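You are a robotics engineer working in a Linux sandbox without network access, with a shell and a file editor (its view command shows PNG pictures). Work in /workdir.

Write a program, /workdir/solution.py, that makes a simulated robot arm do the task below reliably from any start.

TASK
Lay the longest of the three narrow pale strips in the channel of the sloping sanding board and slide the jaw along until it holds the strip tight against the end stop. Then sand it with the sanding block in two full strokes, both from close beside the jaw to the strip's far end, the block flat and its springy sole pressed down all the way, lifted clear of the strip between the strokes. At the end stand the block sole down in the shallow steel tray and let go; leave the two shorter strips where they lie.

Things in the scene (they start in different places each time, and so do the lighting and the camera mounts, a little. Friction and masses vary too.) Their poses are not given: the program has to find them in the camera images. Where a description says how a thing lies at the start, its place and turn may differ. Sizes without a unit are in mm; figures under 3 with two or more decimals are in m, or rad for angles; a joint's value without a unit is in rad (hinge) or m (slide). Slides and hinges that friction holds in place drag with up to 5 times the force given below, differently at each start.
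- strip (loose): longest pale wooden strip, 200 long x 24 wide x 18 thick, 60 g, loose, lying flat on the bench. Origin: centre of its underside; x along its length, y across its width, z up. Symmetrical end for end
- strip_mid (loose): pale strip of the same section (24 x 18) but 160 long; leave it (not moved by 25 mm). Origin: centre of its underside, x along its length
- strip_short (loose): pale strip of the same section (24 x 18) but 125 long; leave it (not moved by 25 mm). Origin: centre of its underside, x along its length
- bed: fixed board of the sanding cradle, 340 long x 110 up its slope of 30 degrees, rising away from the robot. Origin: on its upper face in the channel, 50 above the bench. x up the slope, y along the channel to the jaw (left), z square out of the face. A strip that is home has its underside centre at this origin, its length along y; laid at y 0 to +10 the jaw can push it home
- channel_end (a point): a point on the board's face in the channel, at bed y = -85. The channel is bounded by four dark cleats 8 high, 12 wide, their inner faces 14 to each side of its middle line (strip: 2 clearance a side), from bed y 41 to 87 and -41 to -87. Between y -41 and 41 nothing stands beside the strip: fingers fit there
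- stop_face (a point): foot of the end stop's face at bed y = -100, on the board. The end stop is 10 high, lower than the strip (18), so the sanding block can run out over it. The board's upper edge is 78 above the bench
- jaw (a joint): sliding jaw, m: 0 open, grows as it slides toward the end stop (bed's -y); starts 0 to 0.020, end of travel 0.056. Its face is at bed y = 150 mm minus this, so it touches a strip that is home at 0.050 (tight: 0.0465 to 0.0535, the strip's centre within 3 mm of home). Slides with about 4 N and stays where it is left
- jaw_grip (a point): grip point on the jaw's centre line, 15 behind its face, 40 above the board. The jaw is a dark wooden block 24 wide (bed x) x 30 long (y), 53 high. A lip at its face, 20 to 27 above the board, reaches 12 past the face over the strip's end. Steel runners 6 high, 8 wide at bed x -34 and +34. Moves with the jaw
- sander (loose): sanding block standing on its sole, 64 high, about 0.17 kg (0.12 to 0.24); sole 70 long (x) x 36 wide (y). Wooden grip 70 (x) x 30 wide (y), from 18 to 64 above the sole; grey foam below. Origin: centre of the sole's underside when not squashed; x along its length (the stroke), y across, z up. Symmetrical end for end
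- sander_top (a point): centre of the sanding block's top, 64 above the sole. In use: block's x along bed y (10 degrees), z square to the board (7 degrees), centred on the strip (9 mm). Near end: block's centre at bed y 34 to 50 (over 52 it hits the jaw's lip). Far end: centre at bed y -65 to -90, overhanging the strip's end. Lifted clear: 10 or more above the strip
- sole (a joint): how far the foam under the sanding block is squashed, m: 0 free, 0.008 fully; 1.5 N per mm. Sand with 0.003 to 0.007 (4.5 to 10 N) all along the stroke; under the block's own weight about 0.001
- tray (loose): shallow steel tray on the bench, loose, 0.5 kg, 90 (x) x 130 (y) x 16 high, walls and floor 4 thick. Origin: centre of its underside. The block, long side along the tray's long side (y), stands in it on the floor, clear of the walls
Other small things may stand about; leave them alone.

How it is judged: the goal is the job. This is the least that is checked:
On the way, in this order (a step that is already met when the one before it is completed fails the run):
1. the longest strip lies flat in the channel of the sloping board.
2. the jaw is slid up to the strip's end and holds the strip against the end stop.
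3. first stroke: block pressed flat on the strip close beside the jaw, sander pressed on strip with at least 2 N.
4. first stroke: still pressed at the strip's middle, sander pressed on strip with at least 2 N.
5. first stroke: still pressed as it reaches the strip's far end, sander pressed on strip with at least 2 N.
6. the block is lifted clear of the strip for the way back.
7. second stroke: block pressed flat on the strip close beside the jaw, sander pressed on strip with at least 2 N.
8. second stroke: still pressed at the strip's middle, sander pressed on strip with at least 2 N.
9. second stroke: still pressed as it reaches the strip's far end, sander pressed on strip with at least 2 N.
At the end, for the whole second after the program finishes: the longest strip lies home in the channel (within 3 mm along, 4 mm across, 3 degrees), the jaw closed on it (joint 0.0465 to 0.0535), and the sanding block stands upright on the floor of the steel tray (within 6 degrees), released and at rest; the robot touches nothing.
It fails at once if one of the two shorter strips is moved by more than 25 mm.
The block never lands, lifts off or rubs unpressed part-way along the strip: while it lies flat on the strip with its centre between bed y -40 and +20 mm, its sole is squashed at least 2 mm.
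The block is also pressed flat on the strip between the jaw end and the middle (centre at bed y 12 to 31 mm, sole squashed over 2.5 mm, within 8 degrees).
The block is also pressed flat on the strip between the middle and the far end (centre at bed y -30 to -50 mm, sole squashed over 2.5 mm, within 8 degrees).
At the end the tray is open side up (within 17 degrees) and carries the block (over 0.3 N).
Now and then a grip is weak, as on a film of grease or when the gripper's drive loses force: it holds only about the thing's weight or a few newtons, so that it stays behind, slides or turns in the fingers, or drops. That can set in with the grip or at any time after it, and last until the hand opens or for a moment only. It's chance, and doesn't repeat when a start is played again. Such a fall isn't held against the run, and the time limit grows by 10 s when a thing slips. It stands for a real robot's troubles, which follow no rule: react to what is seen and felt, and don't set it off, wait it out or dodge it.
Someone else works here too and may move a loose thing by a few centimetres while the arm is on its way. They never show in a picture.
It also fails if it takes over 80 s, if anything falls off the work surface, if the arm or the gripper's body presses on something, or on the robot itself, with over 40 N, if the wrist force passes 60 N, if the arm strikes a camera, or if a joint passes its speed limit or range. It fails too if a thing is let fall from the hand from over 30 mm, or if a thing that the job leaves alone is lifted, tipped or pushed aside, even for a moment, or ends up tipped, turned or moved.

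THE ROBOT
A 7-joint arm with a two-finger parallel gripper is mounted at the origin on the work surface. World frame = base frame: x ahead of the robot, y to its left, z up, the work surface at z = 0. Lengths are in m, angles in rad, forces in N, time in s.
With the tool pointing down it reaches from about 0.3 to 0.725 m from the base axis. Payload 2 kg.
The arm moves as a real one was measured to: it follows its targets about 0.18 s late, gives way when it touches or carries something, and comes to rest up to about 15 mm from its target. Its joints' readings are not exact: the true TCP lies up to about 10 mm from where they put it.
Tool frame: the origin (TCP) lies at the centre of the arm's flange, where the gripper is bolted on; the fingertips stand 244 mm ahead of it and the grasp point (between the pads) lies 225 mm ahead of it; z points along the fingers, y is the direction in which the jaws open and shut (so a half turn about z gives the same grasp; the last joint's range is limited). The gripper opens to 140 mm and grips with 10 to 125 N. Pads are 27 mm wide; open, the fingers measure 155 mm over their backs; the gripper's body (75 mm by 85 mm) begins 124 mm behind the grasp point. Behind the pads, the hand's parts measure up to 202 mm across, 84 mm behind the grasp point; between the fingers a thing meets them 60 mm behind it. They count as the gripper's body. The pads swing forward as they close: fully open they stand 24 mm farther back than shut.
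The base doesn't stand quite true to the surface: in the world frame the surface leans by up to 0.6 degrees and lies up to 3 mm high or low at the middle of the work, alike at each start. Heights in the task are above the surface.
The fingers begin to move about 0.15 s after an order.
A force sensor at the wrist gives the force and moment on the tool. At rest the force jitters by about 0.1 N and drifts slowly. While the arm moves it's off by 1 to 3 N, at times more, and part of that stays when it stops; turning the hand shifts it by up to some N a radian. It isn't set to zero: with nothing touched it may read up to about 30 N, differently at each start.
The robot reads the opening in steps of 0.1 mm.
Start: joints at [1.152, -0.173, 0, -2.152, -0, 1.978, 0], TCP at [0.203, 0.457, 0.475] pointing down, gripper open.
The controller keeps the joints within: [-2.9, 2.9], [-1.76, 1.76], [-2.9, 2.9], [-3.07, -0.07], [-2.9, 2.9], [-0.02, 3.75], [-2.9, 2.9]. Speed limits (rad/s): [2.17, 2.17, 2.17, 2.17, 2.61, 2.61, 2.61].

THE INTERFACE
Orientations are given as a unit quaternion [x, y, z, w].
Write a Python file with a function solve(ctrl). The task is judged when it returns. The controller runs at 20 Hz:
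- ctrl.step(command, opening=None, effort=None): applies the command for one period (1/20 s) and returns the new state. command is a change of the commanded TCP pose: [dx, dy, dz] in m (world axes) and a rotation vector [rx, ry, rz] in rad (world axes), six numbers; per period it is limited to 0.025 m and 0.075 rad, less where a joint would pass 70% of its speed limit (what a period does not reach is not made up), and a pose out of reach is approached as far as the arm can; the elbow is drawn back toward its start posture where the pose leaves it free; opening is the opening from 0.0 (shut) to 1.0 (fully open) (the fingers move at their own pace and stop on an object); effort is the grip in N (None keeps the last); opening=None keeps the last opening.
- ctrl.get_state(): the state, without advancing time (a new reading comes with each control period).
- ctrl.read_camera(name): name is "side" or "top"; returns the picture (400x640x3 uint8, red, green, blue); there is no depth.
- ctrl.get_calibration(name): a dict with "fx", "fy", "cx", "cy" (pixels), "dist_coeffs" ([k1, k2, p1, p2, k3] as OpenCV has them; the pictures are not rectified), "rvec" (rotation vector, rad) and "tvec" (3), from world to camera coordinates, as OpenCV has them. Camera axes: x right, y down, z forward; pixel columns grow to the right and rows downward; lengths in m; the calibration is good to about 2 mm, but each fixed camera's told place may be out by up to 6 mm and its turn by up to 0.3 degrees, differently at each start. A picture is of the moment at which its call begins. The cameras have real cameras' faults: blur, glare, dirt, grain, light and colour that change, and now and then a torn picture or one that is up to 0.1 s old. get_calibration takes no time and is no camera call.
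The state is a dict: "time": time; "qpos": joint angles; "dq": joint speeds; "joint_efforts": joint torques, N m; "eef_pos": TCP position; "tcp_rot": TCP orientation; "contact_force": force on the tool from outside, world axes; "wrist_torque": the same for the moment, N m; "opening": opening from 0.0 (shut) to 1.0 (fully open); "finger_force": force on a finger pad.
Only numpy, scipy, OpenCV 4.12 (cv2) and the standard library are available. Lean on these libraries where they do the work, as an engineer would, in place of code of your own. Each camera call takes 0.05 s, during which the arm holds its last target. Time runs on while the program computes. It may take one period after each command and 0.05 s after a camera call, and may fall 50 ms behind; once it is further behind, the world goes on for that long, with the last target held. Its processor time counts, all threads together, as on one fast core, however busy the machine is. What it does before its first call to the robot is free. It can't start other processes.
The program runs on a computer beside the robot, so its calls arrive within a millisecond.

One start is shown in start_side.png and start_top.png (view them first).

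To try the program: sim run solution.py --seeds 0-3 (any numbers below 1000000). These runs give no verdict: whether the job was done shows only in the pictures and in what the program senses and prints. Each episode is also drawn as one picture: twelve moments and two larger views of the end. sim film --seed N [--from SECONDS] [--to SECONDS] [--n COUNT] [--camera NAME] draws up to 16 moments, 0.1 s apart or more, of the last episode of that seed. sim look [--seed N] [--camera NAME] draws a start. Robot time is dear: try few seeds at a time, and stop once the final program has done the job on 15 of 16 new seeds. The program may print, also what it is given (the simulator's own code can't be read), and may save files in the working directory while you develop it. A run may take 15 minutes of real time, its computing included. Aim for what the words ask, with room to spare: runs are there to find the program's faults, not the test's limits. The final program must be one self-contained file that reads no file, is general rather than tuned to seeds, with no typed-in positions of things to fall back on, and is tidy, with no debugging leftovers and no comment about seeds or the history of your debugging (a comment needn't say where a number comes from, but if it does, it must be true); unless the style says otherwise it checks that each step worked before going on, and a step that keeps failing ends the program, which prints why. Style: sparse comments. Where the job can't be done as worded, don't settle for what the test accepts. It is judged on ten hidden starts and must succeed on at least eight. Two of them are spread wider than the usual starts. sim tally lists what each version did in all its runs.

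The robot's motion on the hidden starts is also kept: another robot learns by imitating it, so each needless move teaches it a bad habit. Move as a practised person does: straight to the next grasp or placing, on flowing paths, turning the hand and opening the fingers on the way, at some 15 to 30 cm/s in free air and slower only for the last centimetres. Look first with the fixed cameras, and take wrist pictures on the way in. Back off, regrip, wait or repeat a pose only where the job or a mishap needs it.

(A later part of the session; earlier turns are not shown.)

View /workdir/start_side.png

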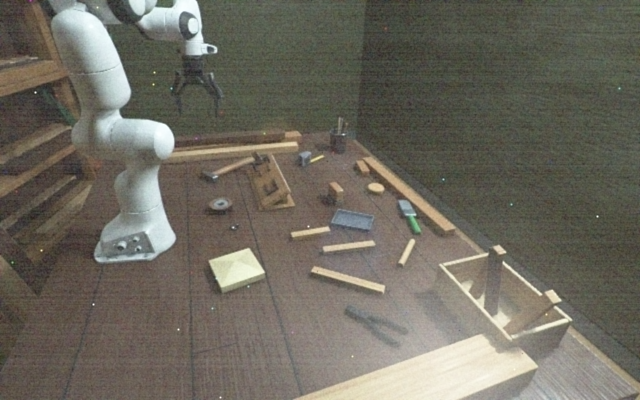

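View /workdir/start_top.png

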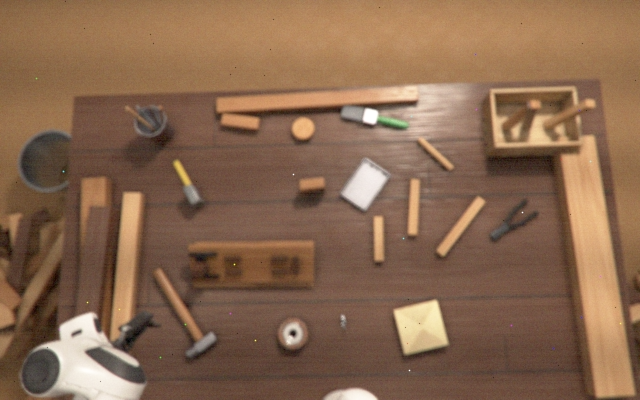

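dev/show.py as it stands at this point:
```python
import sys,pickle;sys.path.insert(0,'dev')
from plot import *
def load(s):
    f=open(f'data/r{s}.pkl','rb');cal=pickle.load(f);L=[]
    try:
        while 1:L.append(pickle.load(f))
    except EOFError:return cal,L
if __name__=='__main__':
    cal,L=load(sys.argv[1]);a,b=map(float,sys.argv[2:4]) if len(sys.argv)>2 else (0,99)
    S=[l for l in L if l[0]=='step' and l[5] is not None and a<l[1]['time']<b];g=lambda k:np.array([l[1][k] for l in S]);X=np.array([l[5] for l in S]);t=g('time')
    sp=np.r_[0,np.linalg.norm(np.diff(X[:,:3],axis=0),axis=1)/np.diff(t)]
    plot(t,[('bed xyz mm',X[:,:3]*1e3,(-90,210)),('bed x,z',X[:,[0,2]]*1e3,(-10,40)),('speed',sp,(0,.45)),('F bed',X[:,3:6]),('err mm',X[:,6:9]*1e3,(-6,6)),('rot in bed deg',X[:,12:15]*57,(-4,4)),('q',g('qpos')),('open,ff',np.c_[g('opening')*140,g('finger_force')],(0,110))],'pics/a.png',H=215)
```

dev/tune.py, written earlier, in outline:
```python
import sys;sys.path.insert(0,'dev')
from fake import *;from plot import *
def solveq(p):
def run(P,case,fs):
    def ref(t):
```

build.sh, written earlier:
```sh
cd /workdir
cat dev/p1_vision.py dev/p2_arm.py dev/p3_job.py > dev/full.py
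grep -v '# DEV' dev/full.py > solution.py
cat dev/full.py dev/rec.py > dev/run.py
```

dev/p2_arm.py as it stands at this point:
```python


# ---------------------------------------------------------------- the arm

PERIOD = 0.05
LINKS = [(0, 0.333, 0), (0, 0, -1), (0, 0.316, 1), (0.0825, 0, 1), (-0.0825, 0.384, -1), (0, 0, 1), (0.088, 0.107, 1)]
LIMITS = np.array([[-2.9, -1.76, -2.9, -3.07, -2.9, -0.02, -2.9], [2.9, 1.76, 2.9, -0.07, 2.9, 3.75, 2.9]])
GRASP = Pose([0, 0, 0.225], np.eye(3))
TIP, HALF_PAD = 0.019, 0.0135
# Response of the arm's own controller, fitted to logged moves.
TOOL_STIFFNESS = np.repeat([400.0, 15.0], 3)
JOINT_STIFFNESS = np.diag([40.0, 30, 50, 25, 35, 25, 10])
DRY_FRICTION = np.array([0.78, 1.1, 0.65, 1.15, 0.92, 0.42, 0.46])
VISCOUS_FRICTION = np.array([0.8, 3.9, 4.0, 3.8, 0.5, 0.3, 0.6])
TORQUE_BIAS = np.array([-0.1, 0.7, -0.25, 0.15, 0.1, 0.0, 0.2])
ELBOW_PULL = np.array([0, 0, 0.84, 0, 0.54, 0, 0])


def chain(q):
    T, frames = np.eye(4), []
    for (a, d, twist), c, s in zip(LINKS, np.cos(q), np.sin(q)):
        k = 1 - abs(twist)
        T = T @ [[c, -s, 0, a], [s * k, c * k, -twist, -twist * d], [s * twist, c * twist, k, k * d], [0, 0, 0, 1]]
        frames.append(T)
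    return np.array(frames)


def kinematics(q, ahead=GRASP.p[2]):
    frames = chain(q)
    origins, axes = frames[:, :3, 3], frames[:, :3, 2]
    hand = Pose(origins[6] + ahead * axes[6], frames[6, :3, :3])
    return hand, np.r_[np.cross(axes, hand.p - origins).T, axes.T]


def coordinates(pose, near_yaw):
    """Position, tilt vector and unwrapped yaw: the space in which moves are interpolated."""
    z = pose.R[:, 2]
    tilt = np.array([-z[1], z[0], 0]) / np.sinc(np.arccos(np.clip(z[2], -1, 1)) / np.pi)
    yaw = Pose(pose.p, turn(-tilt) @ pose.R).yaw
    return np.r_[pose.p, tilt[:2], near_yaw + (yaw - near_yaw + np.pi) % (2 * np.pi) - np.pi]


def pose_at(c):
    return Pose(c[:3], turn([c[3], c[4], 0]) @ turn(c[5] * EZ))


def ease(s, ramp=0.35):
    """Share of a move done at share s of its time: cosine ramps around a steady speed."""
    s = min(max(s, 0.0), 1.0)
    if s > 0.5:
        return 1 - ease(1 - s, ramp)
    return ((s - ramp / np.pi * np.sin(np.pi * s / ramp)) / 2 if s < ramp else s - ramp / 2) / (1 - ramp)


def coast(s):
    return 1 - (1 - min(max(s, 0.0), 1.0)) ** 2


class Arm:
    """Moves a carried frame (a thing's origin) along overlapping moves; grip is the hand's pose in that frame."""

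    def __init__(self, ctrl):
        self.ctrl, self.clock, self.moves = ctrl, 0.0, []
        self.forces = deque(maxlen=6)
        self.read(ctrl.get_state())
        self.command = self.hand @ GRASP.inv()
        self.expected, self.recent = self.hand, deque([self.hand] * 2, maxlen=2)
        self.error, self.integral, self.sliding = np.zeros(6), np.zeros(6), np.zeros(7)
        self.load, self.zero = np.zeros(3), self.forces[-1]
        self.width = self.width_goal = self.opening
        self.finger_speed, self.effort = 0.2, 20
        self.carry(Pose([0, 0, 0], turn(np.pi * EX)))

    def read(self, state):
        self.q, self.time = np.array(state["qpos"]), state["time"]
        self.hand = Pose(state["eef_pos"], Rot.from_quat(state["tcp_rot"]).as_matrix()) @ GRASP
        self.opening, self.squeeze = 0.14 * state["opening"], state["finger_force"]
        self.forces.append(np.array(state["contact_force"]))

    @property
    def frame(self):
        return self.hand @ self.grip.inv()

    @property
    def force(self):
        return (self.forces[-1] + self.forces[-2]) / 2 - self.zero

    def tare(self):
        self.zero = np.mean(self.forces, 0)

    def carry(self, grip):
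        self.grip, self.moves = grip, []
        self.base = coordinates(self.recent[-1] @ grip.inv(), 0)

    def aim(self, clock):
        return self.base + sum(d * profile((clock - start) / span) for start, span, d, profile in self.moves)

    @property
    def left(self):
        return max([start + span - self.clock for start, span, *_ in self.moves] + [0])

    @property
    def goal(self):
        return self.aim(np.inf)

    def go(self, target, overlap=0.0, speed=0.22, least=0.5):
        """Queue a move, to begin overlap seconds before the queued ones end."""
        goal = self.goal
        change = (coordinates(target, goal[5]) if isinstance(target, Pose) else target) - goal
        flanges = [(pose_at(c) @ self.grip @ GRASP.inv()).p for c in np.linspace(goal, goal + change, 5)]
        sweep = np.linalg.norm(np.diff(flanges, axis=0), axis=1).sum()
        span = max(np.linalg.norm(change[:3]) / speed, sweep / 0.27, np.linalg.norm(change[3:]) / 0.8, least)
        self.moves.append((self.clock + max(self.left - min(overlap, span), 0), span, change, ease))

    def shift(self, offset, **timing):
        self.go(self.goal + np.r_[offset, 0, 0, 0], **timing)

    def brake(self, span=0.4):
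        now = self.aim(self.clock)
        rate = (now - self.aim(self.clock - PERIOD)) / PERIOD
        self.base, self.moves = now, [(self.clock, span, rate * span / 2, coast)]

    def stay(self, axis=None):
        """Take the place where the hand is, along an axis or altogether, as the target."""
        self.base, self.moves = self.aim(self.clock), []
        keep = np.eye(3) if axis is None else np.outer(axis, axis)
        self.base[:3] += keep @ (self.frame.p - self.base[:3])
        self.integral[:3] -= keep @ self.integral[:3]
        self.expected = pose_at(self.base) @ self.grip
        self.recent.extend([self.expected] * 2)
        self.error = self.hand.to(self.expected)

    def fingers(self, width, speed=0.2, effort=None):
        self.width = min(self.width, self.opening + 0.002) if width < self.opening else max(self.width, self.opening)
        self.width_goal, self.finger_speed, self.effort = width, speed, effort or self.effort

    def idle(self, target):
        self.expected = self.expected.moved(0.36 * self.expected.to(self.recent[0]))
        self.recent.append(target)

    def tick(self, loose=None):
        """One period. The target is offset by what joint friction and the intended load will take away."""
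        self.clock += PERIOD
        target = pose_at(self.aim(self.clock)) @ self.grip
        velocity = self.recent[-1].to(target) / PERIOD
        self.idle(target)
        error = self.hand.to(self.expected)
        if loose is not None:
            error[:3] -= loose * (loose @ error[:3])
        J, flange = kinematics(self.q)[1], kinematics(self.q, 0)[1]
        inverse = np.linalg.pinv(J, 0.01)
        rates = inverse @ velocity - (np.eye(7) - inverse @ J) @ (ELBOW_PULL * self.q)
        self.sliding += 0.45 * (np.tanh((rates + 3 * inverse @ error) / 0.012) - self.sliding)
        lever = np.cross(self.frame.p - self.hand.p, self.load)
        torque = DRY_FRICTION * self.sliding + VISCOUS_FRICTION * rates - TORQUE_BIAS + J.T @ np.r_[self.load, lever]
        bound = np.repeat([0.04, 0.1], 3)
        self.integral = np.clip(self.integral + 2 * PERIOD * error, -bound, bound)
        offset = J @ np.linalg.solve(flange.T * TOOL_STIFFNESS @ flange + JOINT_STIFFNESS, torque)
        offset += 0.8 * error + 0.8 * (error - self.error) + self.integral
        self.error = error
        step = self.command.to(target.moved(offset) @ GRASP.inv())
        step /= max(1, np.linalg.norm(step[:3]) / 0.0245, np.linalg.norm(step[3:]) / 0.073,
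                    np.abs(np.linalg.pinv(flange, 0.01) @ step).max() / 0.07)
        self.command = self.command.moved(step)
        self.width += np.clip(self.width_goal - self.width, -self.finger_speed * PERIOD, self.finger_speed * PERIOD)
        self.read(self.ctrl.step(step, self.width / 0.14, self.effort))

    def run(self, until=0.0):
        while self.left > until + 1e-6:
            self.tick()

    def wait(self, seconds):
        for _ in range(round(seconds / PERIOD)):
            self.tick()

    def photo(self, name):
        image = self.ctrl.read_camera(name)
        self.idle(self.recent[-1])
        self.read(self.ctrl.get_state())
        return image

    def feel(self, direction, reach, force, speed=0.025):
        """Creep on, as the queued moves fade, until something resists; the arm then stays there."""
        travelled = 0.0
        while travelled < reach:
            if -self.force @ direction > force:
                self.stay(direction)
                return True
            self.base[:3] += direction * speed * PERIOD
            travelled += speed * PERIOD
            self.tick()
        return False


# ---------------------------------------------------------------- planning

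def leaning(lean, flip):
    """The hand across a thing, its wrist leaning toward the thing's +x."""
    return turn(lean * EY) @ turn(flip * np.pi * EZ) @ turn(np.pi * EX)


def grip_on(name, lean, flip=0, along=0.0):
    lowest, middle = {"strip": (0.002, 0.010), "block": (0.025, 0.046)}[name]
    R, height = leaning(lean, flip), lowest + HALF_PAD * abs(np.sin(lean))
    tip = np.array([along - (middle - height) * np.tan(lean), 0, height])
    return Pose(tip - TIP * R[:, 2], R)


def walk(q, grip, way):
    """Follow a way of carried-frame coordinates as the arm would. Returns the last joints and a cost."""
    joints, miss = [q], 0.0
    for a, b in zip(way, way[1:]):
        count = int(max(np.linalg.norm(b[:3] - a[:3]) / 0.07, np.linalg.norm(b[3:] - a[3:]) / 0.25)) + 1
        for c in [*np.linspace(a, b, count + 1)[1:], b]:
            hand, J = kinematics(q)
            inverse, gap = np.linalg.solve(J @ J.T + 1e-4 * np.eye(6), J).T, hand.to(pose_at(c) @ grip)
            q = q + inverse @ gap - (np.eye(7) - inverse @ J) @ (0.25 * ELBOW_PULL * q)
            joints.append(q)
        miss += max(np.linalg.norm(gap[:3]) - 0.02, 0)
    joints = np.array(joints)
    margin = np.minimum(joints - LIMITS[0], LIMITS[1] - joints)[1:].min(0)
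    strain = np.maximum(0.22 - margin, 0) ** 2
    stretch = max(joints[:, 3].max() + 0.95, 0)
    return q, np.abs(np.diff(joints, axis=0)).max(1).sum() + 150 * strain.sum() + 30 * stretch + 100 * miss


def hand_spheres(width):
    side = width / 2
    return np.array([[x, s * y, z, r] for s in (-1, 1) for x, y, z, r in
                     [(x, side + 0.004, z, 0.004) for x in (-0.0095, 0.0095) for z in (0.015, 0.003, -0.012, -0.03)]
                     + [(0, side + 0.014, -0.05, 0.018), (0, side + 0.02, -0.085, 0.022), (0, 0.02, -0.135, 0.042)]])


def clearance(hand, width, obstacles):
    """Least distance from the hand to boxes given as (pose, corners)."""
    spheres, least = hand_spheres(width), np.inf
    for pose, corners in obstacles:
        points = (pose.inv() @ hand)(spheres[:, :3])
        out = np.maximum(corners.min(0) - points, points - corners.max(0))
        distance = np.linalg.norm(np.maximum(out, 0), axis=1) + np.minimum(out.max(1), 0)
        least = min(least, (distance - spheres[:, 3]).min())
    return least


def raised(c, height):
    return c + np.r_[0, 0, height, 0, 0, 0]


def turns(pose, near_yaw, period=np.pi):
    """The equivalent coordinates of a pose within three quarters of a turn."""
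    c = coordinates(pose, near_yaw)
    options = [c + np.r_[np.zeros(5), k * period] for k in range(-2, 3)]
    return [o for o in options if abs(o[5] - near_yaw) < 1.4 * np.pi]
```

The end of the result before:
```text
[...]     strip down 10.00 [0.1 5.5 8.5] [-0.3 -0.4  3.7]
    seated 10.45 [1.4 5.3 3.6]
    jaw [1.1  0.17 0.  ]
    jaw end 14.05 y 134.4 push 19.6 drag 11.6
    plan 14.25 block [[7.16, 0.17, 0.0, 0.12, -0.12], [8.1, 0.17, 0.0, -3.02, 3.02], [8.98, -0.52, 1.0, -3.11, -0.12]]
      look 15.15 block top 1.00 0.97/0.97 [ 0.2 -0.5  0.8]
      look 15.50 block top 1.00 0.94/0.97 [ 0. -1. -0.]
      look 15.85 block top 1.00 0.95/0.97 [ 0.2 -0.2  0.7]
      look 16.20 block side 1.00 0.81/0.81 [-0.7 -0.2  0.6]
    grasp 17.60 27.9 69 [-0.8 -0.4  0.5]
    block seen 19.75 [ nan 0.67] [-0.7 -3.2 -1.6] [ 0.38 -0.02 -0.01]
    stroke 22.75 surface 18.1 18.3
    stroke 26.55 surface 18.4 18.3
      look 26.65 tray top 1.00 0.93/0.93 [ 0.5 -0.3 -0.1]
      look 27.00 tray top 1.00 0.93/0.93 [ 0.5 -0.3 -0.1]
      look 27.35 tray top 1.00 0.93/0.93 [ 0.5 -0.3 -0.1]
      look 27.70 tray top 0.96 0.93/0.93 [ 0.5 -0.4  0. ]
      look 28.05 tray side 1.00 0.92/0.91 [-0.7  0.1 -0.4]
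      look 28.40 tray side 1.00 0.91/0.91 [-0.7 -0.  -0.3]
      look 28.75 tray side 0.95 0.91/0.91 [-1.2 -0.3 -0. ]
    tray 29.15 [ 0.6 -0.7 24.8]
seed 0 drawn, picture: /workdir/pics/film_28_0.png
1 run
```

```bash
cd /workdir; python3 dev/show.py 0
```

View /workdir/pics/a.png

View /workdir/pics/film_28_0.png

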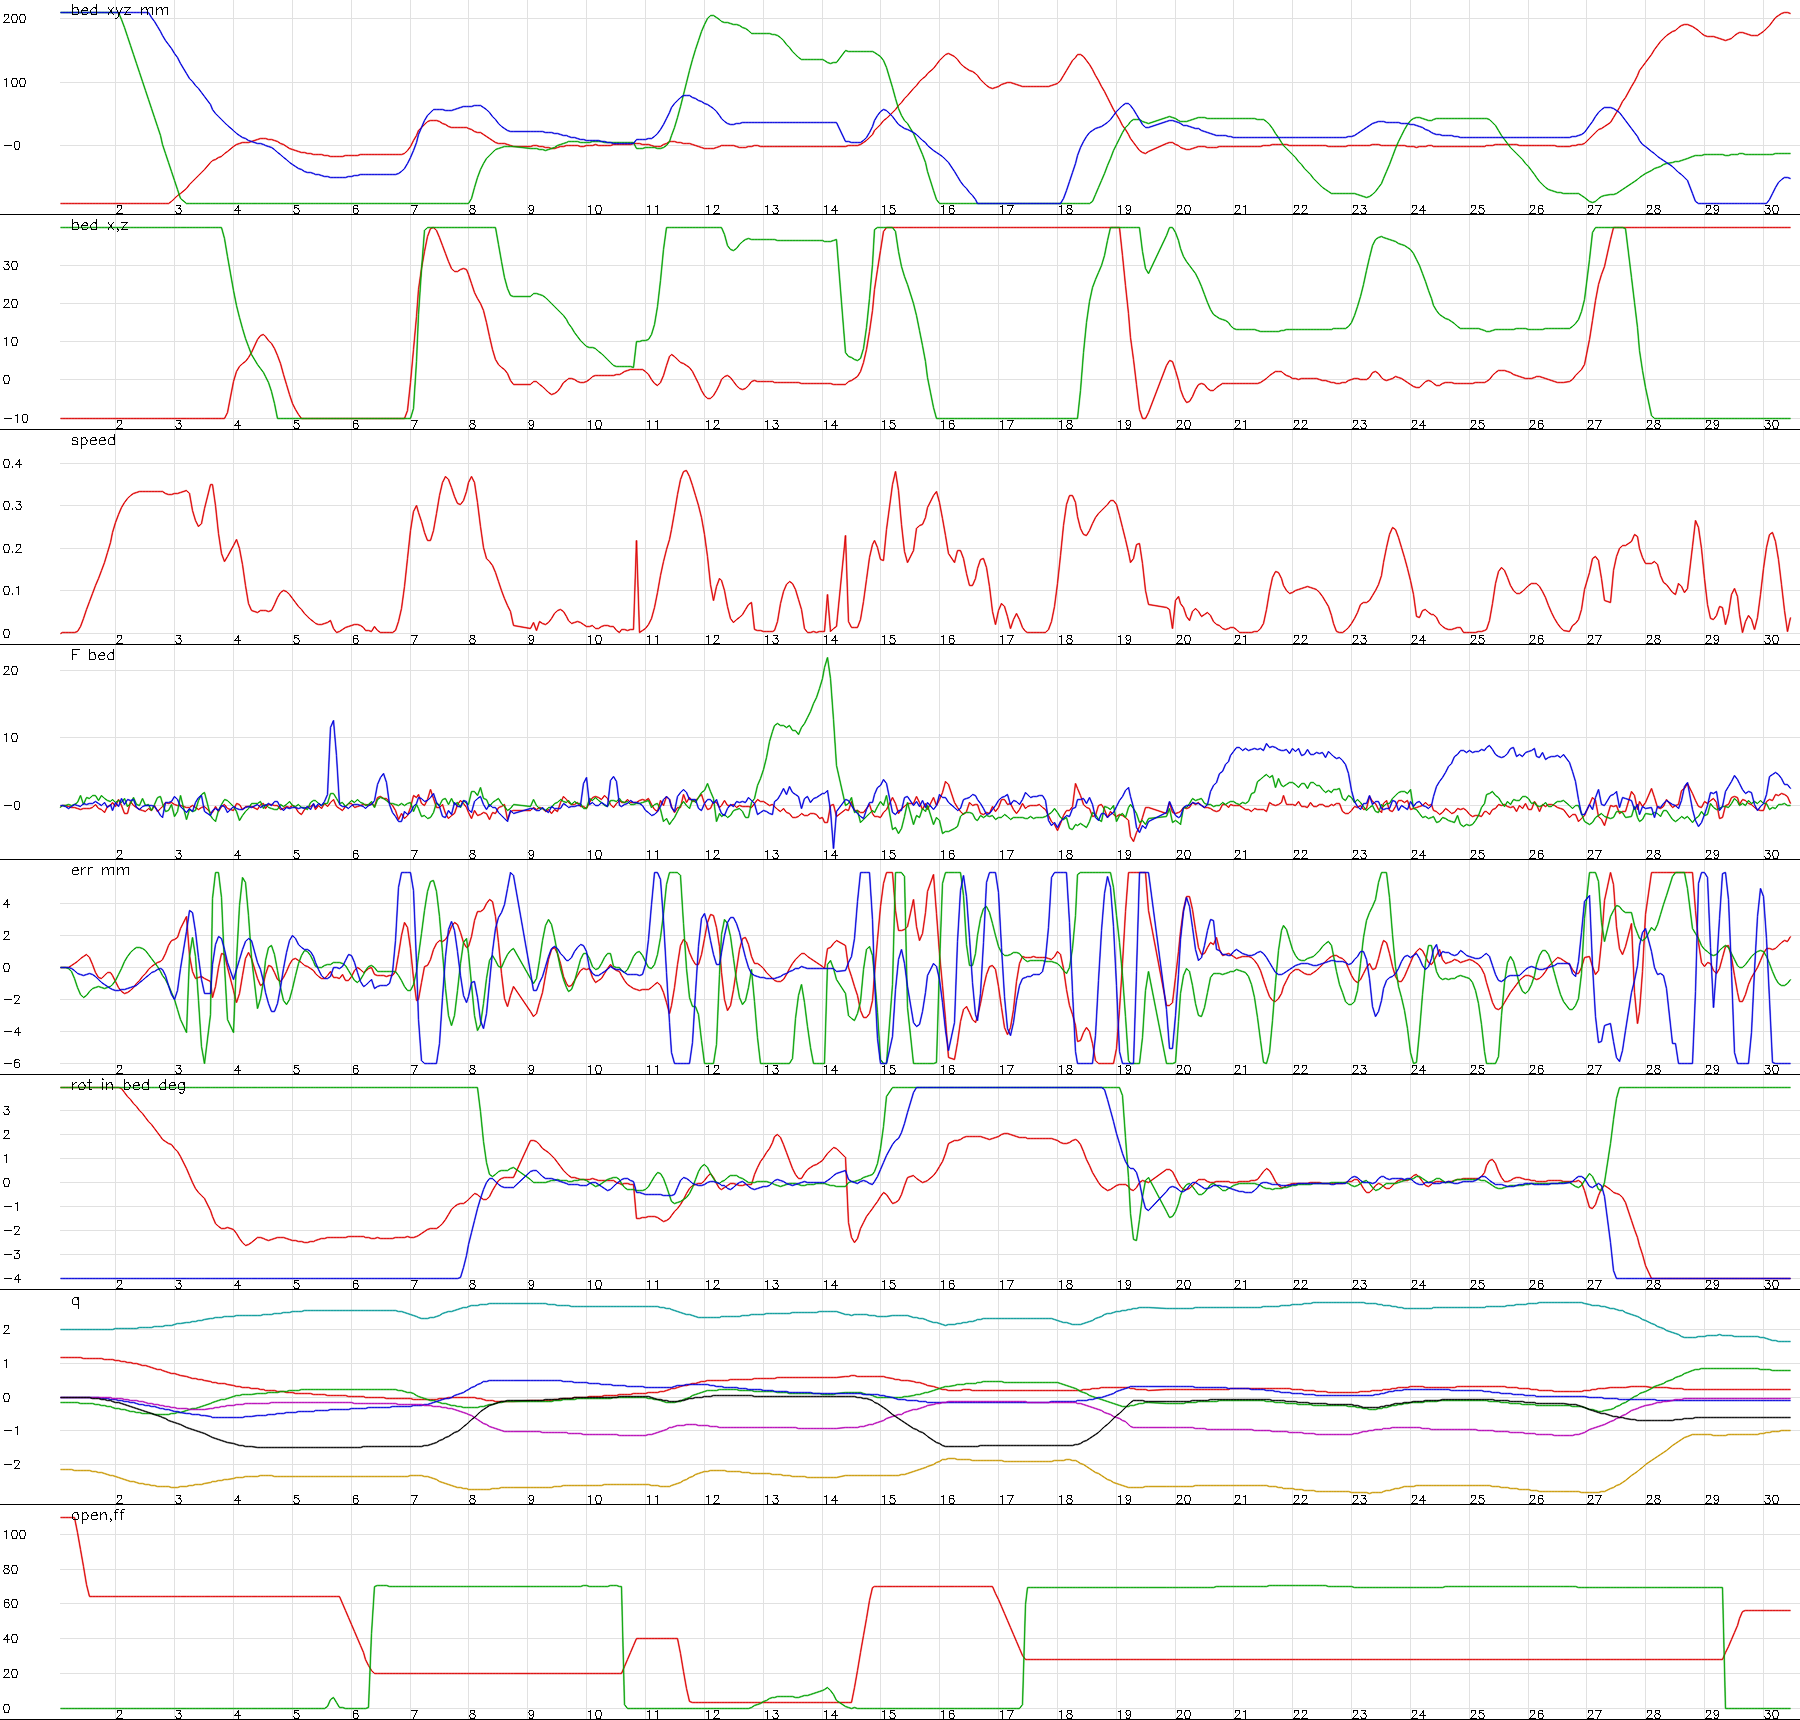

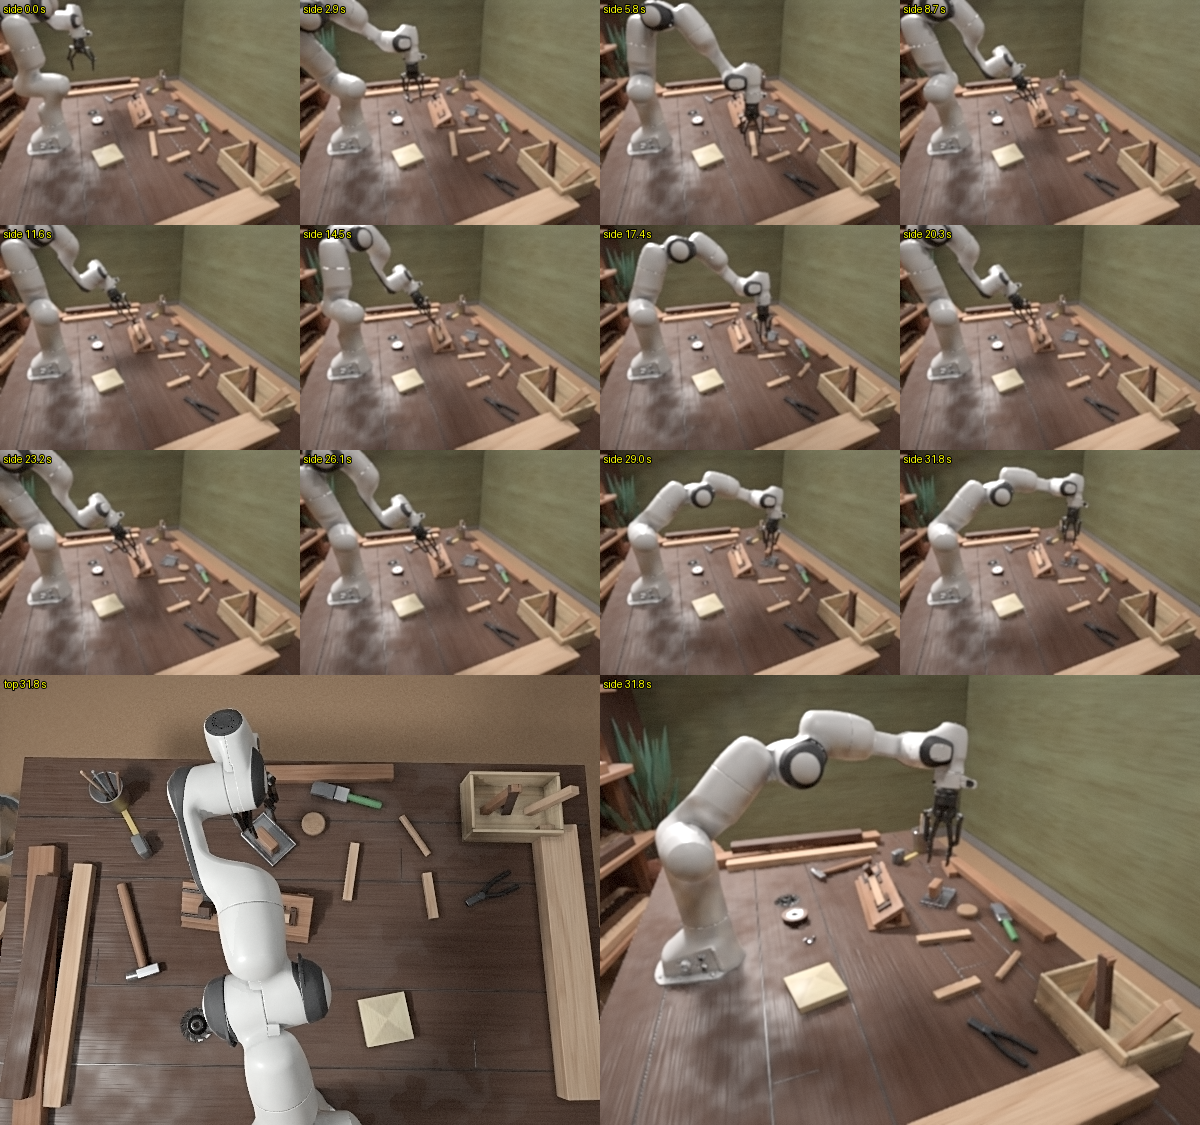

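```bash
cd /workdir; cat > dev/replay.py <<'E'
import sys,pickle;sys.path.insert(0,'dev')
from show import load
import numpy as np,cv2
class Replay:
    def __init__(s,seed): s.cal,s.L=load(seed);s.i=0
    def nxt(s,k):
        l=s.L[s.i];s.i+=1;assert l[0]==k,(k,l[0],s.i);return l[1]
    def get_calibration(s,n):return s.cal[n]
    def get_state(s):return s.nxt('state')
    def read_camera(s,n):return s.nxt('cam')
    def step(s,*a):return s.nxt('step')
def overlay(pic,shape,poses,z=5,size=(110,80)):
    cam=pic.camera;lo=(cam.project(poses[0](shape.points)).mean(0)-np.array(size)/2).astype(int);w=np.s_[lo[1]:lo[1]+size[1],lo[0]:lo[0]+size[0]]
    im=cv2.resize(pic.image[w][...,::-1],None,fx=z,fy=z,interpolation=cv2.INTER_CUBIC).clip(0,255).astype(np.uint8)
    cv2.drawContours(im,cv2.findContours(cv2.resize(pic.hidden[w],None,fx=z,fy=z,interpolation=0),1,2)[0],-1,(255,80,0),1)
    for pose,c in zip(poses,[(0,255,0),(0,0,255)]):
        px=cam.project(pose(shape.points));eye=pose.inv()(cam.pose.p)
        for f,n,ce in zip(shape.faces,shape.normals,shape.centres):
            if n@(eye-ce)>0:cv2.polylines(im,[((px[f]-lo+.5)*z-.5).round().astype(np.int32)],True,c,1)
    return im
if __name__=='__main__':
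    import full;f0=full.fit;ims=[]
    def fit(p,sh,g,*a,**k):
        r=f0(p,sh,g,*a,**k)
        if k.get('backdrop'):ims.append(np.hstack([overlay(x,sh,[r[0]],8) for x in p]))
        return r
    full.fit=fit;full.solve(Replay(sys.argv[1]));cv2.imwrite('pics/b.png',np.vstack(ims))
E
python3 dev/replay.py 0 >/dev/null
```

View /workdir/pics/b.png

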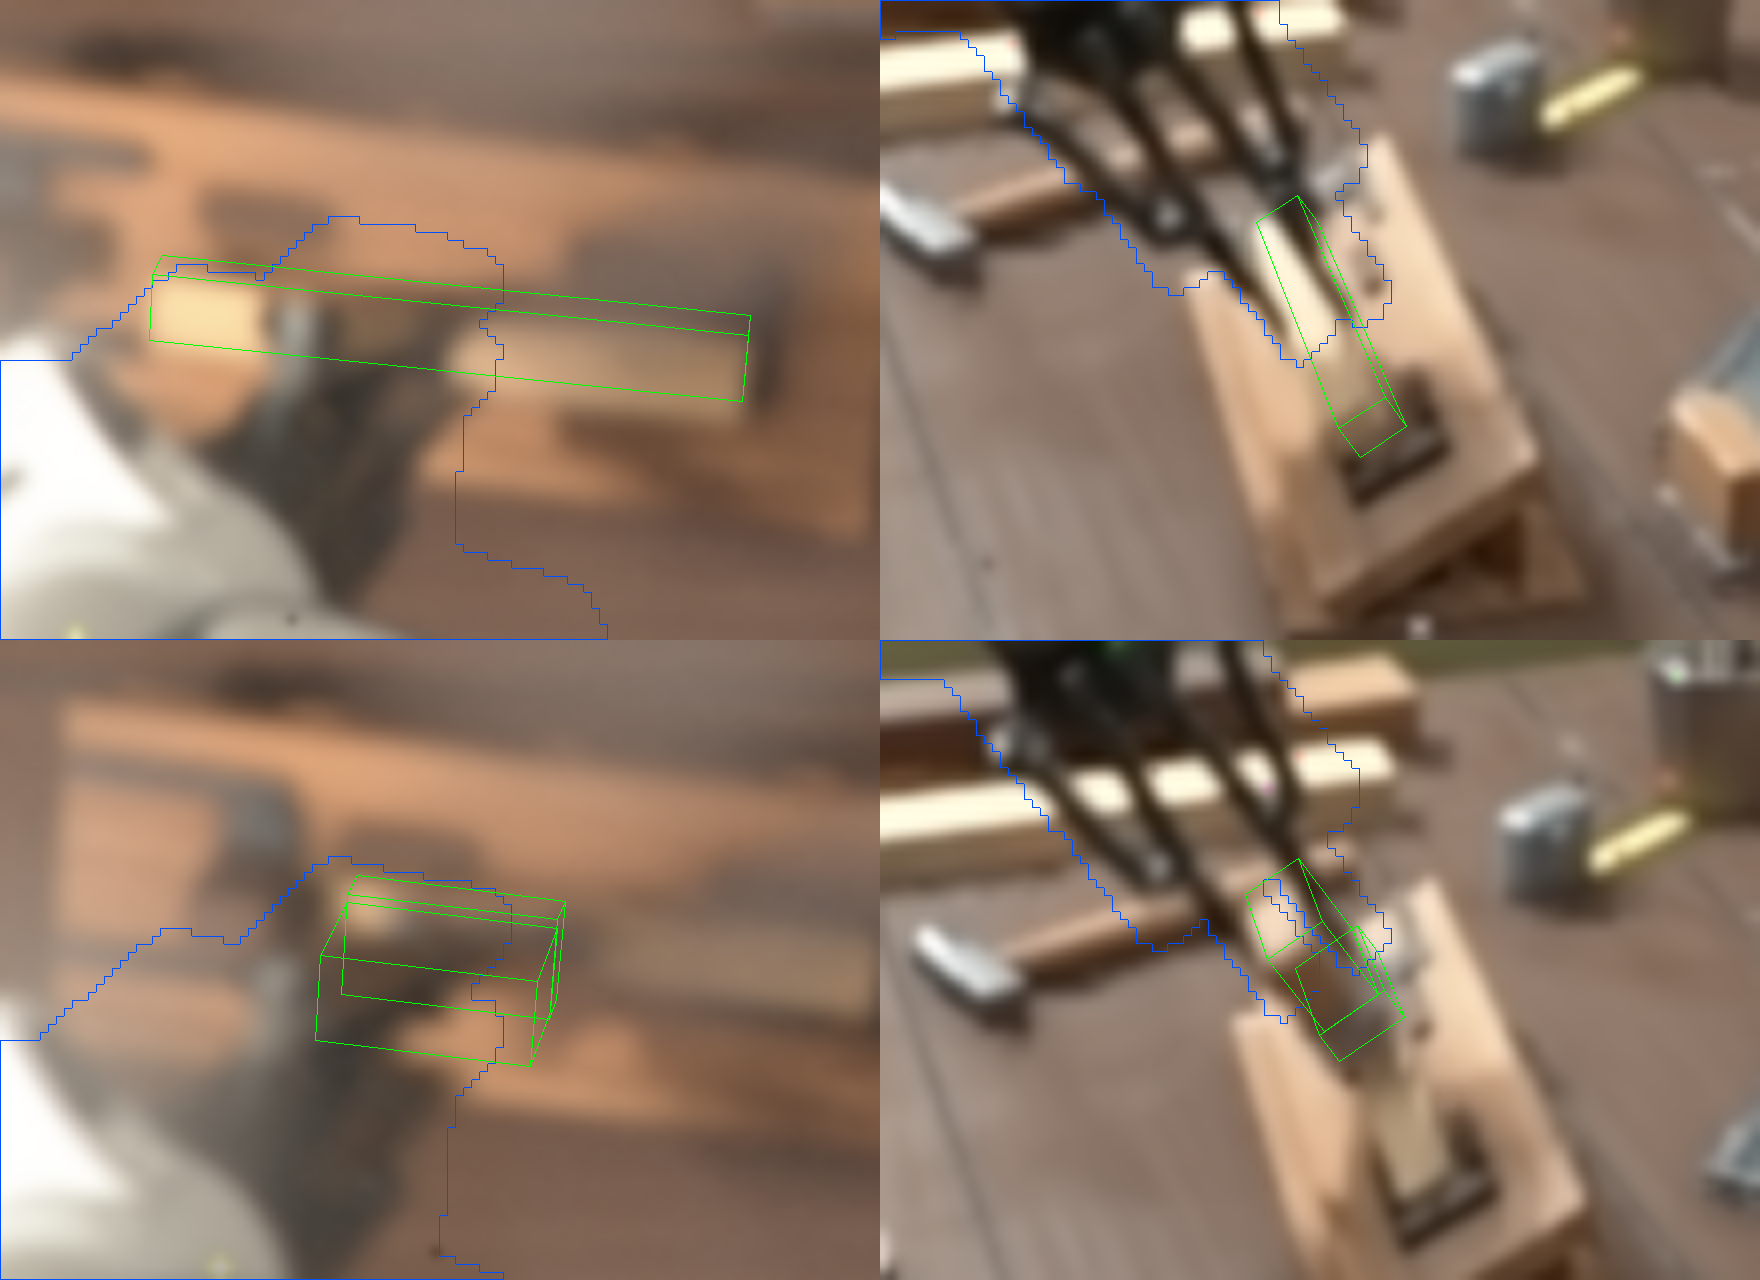

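```bash
cd /workdir; python3 - <<'E'
s=open('dev/p2_arm.py').read()
s=s.replace('''TOOL_STIFFNESS = np.repeat([400.0, 15.0], 3)
''','''TOOL_STIFFNESS = np.repeat([400.0, 15.0], 3)
TOOL_DAMPING = np.repeat([40.0, 2.2], 3)
''').replace('''VISCOUS_FRICTION = np.array([0.8, 3.9, 4.0, 3.8, 0.5, 0.3, 0.6])
''','''JOINT_DAMPING = np.diag([4.8, 6.9, 8.0, 6.3, 3.9, 2.7, 1.6])
LUMPED_MASS = {2: 2.4, 3: 4.0, 4: 2.8, 6: 2.1}
ROTOR_INERTIA = np.diag([0.14, 0.14, 0.12, 0.1, 0.08, 0.09, 0.07])
GAINS = [0.6, 1.0, 2.0, 3, 0.012, 0.45, 1.0, 1.0, 0.6]  # DEV
''')
a=s.index('def kinematics');b=s.index('def coordinates')
s=s[:a]+'''def jacobian(frames, point, joints=7):
    axes = frames[:, :3, 2] * (np.arange(7) < joints)[:, None]
    return np.r_[np.cross(axes, point - frames[:, :3, 3]).T, axes.T]


def kinematics(q):
    frames = chain(q)
    hand = Pose(frames[6, :3, 3], frames[6, :3, :3]) @ GRASP
    return hand, jacobian(frames, hand.p)


def impedance(q):
    """The arm's inertia, damping and stiffness in joint space, and the flange's Jacobian."""
    frames = chain(q)
    flange = jacobian(frames, frames[6, :3, 3])
    lumps = [np.sqrt(m) * jacobian(frames, frames[i, :3, 3], i + 1)[:3] for i, m in LUMPED_MASS.items()]
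    return (ROTOR_INERTIA + sum(J.T @ J for J in lumps), flange.T * TOOL_DAMPING @ flange + JOINT_DAMPING,
            flange.T * TOOL_STIFFNESS @ flange + JOINT_STIFFNESS, flange)


'''+s[b:]
s=s.replace('''    return 1 - (1 - min(max(s, 0.0), 1.0)) ** 2
''','''    return 1 - (1 - min(max(s, 0.0), 1.0)) ** 2


def creep(s):
    return ease(s, 0.12)
''')
a=s.index('    def stay');b=s.index('    def fingers')
s=s[:a]+'''    def stay(self, axis=None):
        """Take the place where the hand is, along an axis or altogether, as the target."""
        self.base, self.moves = self.aim(self.clock), []
        keep = np.eye(3) if axis is None else np.outer(axis, axis)
        self.base[:3] += keep @ (self.frame.p - self.base[:3])
        self.integral[:3] -= keep @ self.integral[:3]
        self.error = self.hand.to(self.hand_at(self.clock))

    def hand_at(self, clock):
        return pose_at(self.aim(clock)) @ self.grip

'''+s[b:]
a=s.index('    def idle');b=s.index('        self.command = self.command.moved')
s=s[:a]+'''    def tick(self, loose=None, hold=0):
        """One period, before hold periods without a command. The hand is left free along the axis loose.

        The arm is a soft spring, so the target is put ahead by what inertia, friction and load will take.
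        """
        kp, kd, ki, ke, v0, lp, km, kv, lag = GAINS
        error = self.hand.to(self.hand_at(self.clock - 2 * PERIOD))
        if loose is not None:
            error[:3] -= loose * (loose @ error[:3])
        before, target, after = (self.hand_at(self.clock + (k + hold / 2 + lag - 0.6) * PERIOD) for k in (-2, 0, 2))
        self.clock += PERIOD
        J = kinematics(self.q)[1]
        inertia, damping, stiffness, flange = impedance(self.q)
        inverse = np.linalg.pinv(J, 0.01)
        rates = inverse @ before.to(after) / (4 * PERIOD)
        drift = (inverse @ J - np.eye(7)) @ (ELBOW_PULL * self.q)
        acceleration = inverse @ (target.to(after) - before.to(target)) / (2 * PERIOD) ** 2
        self.sliding += lp * (np.tanh((rates + drift + ke * inverse @ error) / v0) - self.sliding)
        wrench = np.r_[self.load, np.cross(self.frame.p - self.hand.p, self.load)]
        torque = km * inertia @ acceleration + kv * damping @ rates + DRY_FRICTION * self.sliding - TORQUE_BIAS + J.T @ wrench
        bound = np.repeat([0.04, 0.1], 3)
        self.integral = np.clip(self.integral + ki * PERIOD * error, -bound, bound)
        offset = J @ np.linalg.solve(stiffness, torque) + kp * error + kd * (error - self.error) + self.integral
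        self.error = error
        step = self.command.to(target.moved(offset) @ GRASP.inv())
        step /= max(1, np.linalg.norm(step[:3]) / 0.0248, np.linalg.norm(step[3:]) / 0.074,
                    np.abs(np.linalg.pinv(flange, 0.01) @ step / SPEED_LIMITS).max() / (0.66 * PERIOD))
'''+s[b:]
s=s.replace("GRASP = Pose","SPEED_LIMITS = np.repeat([2.17, 2.61], [4, 3])\nGRASP = Pose")
s=s.replace("        self.idle(self.recent[-1])\n","        self.clock += PERIOD\n")
s=s.replace("        self.expected, self.recent = self.hand, deque([self.hand] * 2, maxlen=2)\n","")
s=s.replace("        self.carry(Pose([0, 0, 0], turn(np.pi * EX)))\n","        self.grip = Pose([0, 0, 0], turn(np.pi * EX))\n        self.base = coordinates(self.frame, 0)\n")
s=s.replace('''        self.grip, self.moves = grip, []
        self.base = coordinates(self.recent[-1] @ grip.inv(), 0)
''','''        self.base, self.grip, self.moves = self.as_carried(grip), grip, []

    def as_carried(self, grip):
        return coordinates(self.hand_at(self.clock) @ grip.inv(), 0)
''')
s=s.replace("speed=0.22, least=0.5","speed=0.2, least=0.5").replace("sweep / 0.27,","sweep / 0.23,")
s=s.replace("np.linalg.norm(change[3:]) / 0.8, least)","np.linalg.norm(change[3:]) / 0.75, least,\n                   3.4 * np.sqrt(np.linalg.norm(change[:3]) / 1.0))")
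open('dev/p2_arm.py','w').write(s)
E
sh dev/build.sh
cat > dev/tune2.py <<'E'
import sys;sys.path.insert(0,'dev')
from tune import solveq,Fake,H,cases,W,plot,mass
import full
from full import *
np.set_printoptions(precision=3,suppress=True,linewidth=200)
def run(P,case,fs):
    full.GAINS[:]=P;A,B=case;c=Fake(solveq(A),fs);E=[];C=[]
    st=c.step
    def step(d,*a):
        E.append(arm.error);C.append(d);return st(d)
    c.step=step;c.read_camera=lambda n:st(np.zeros(6));arm=Arm(c);Bf=Pose(B.p,B.R)@arm.grip.inv()
    arm.shift(.08*EZ);e=coordinates(Bf,arm.goal[5]);arm.go(raised(e,.06),overlap=.5);arm.go(raised(e,.015),overlap=.5);k=0
    while arm.left>0:
        k+=1;ph=k%6==0 and .4<arm.left<1.5;arm.tick(hold=ph)
        if ph:arm.photo('')
    n=len(E);arm.shift(-.015*EZ,least=.8);arm.run();arm.shift(.008*EX,least=.6);arm.run();arm.wait(.4);arm.shift(-.12*EY,speed=.07);arm.run();arm.wait(.3)
    return np.array(E),np.array(C),n
def cost(P):
    c=0
    for cs,fs in zip(cases*2,[1,1.15,.85,.85,1,1.15]):
        E,C,n=run(P,cs,fs);c+=((E[n:]*W)**2).sum(1).mean()+.1*((E[:n]*W)**2).sum(1).mean()+.15*((np.diff(C[n:],axis=0)*W)**2).sum(1).mean()
    return c/6
if __name__=='__main__':
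    from multiprocessing import Pool
    q=solveq(cases[0][1]);print(mass(q)+.068*np.eye(7));print(impedance(q)[0])
    P=np.array(GAINS);rng=np.random.default_rng(0)
    with Pool(4) as pool:
        print(cost(P))
        for it in range(10):
            C=P*np.exp(rng.normal(size=(20,9))*[.2,.25,.2,.25,.2,.12,.1,.06,.2]);v=np.array(pool.map(cost,C));P=np.exp(np.log(C[np.argsort(v)[:5]]).mean(0));print(P,v.min(),flush=True)
    pan=[]
    for cs in cases:
        E,O,n=run(P,cs,1);f=lambda a:np.r_[a,np.zeros((170,6))][:170];pan+=[('e',f(E*W),(-8,8)),('cmd',f(O*W))]
    plot(np.arange(170)*.05,pan,'pics/a.png')
E
OPENBLAS_NUM_THREADS=1 python3 dev/tune2.py
```

View /workdir/pics/a.png

```text
[[ 0.972 -0.012  0.888  0.007 -0.018  0.171 -0.008]
 [-0.012  1.423 -0.016 -0.71   0.007 -0.066 -0.007]
 [ 0.888 -0.016  0.962  0.01  -0.019  0.168 -0.008]
 [ 0.007 -0.71   0.01   1.275 -0.001  0.109  0.009]
 [-0.018  0.007 -0.019 -0.001  0.118  0.001  0.007]
 [ 0.171 -0.066  0.168  0.109  0.001  0.158  0.   ]
 [-0.008 -0.007 -0.008  0.009  0.007  0.     0.077]]
[[ 0.836  0.004  0.697  0.004  0.003  0.108  0.   ]
 [ 0.004  1.498  0.001 -0.594  0.005 -0.033  0.   ]
 [ 0.697  0.001  0.82   0.007  0.003  0.107  0.   ]
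 [ 0.004 -0.594  0.007  1.118 -0.009  0.065  0.   ]
 [ 0.003  0.005  0.003 -0.009  0.08   0.     0.   ]
 [ 0.108 -0.033  0.107  0.065  0.     0.13   0.   ]
 [ 0.     0.     0.     0.     0.     0.     0.07 ]]
1.9418718515365996
[0.615 1.2   2.385 3.383 0.012 0.483 1.057 1.027 0.597] 1.8094867713440623
[0.735 1.336 2.236 2.849 0.01  0.501 1.081 0.989 0.556] 1.7081286186980904
[0.836 1.356 2.667 3.23  0.01  0.51  1.037 1.02  0.566] 1.5922890578341857
[0.818 1.441 2.935 3.083 0.01  0.523 0.945 1.004 0.657] 1.538752774672182
[0.861 1.432 3.467 3.299 0.01  0.508 0.955 0.989 0.677] 1.5126309747389068
[0.792 1.153 3.623 2.643 0.008 0.535 0.976 1.008 0.617] 1.5040708559469669
[0.866 1.159 3.622 2.718 0.008 0.528 1.01  1.019 0.63 ] 1.4831032579757581
[0.785 1.281 4.822 2.712 0.008 0.566 1.064 1.053 0.628] 1.408759150454687
[0.777 1.41  4.482 2.666 0.009 0.576 1.095 1.021 0.588] 1.3607523660870984
[0.735 1.408 4.633 2.583 0.009 0.628 1.118 1.043 0.556] 1.3827348098500032
```

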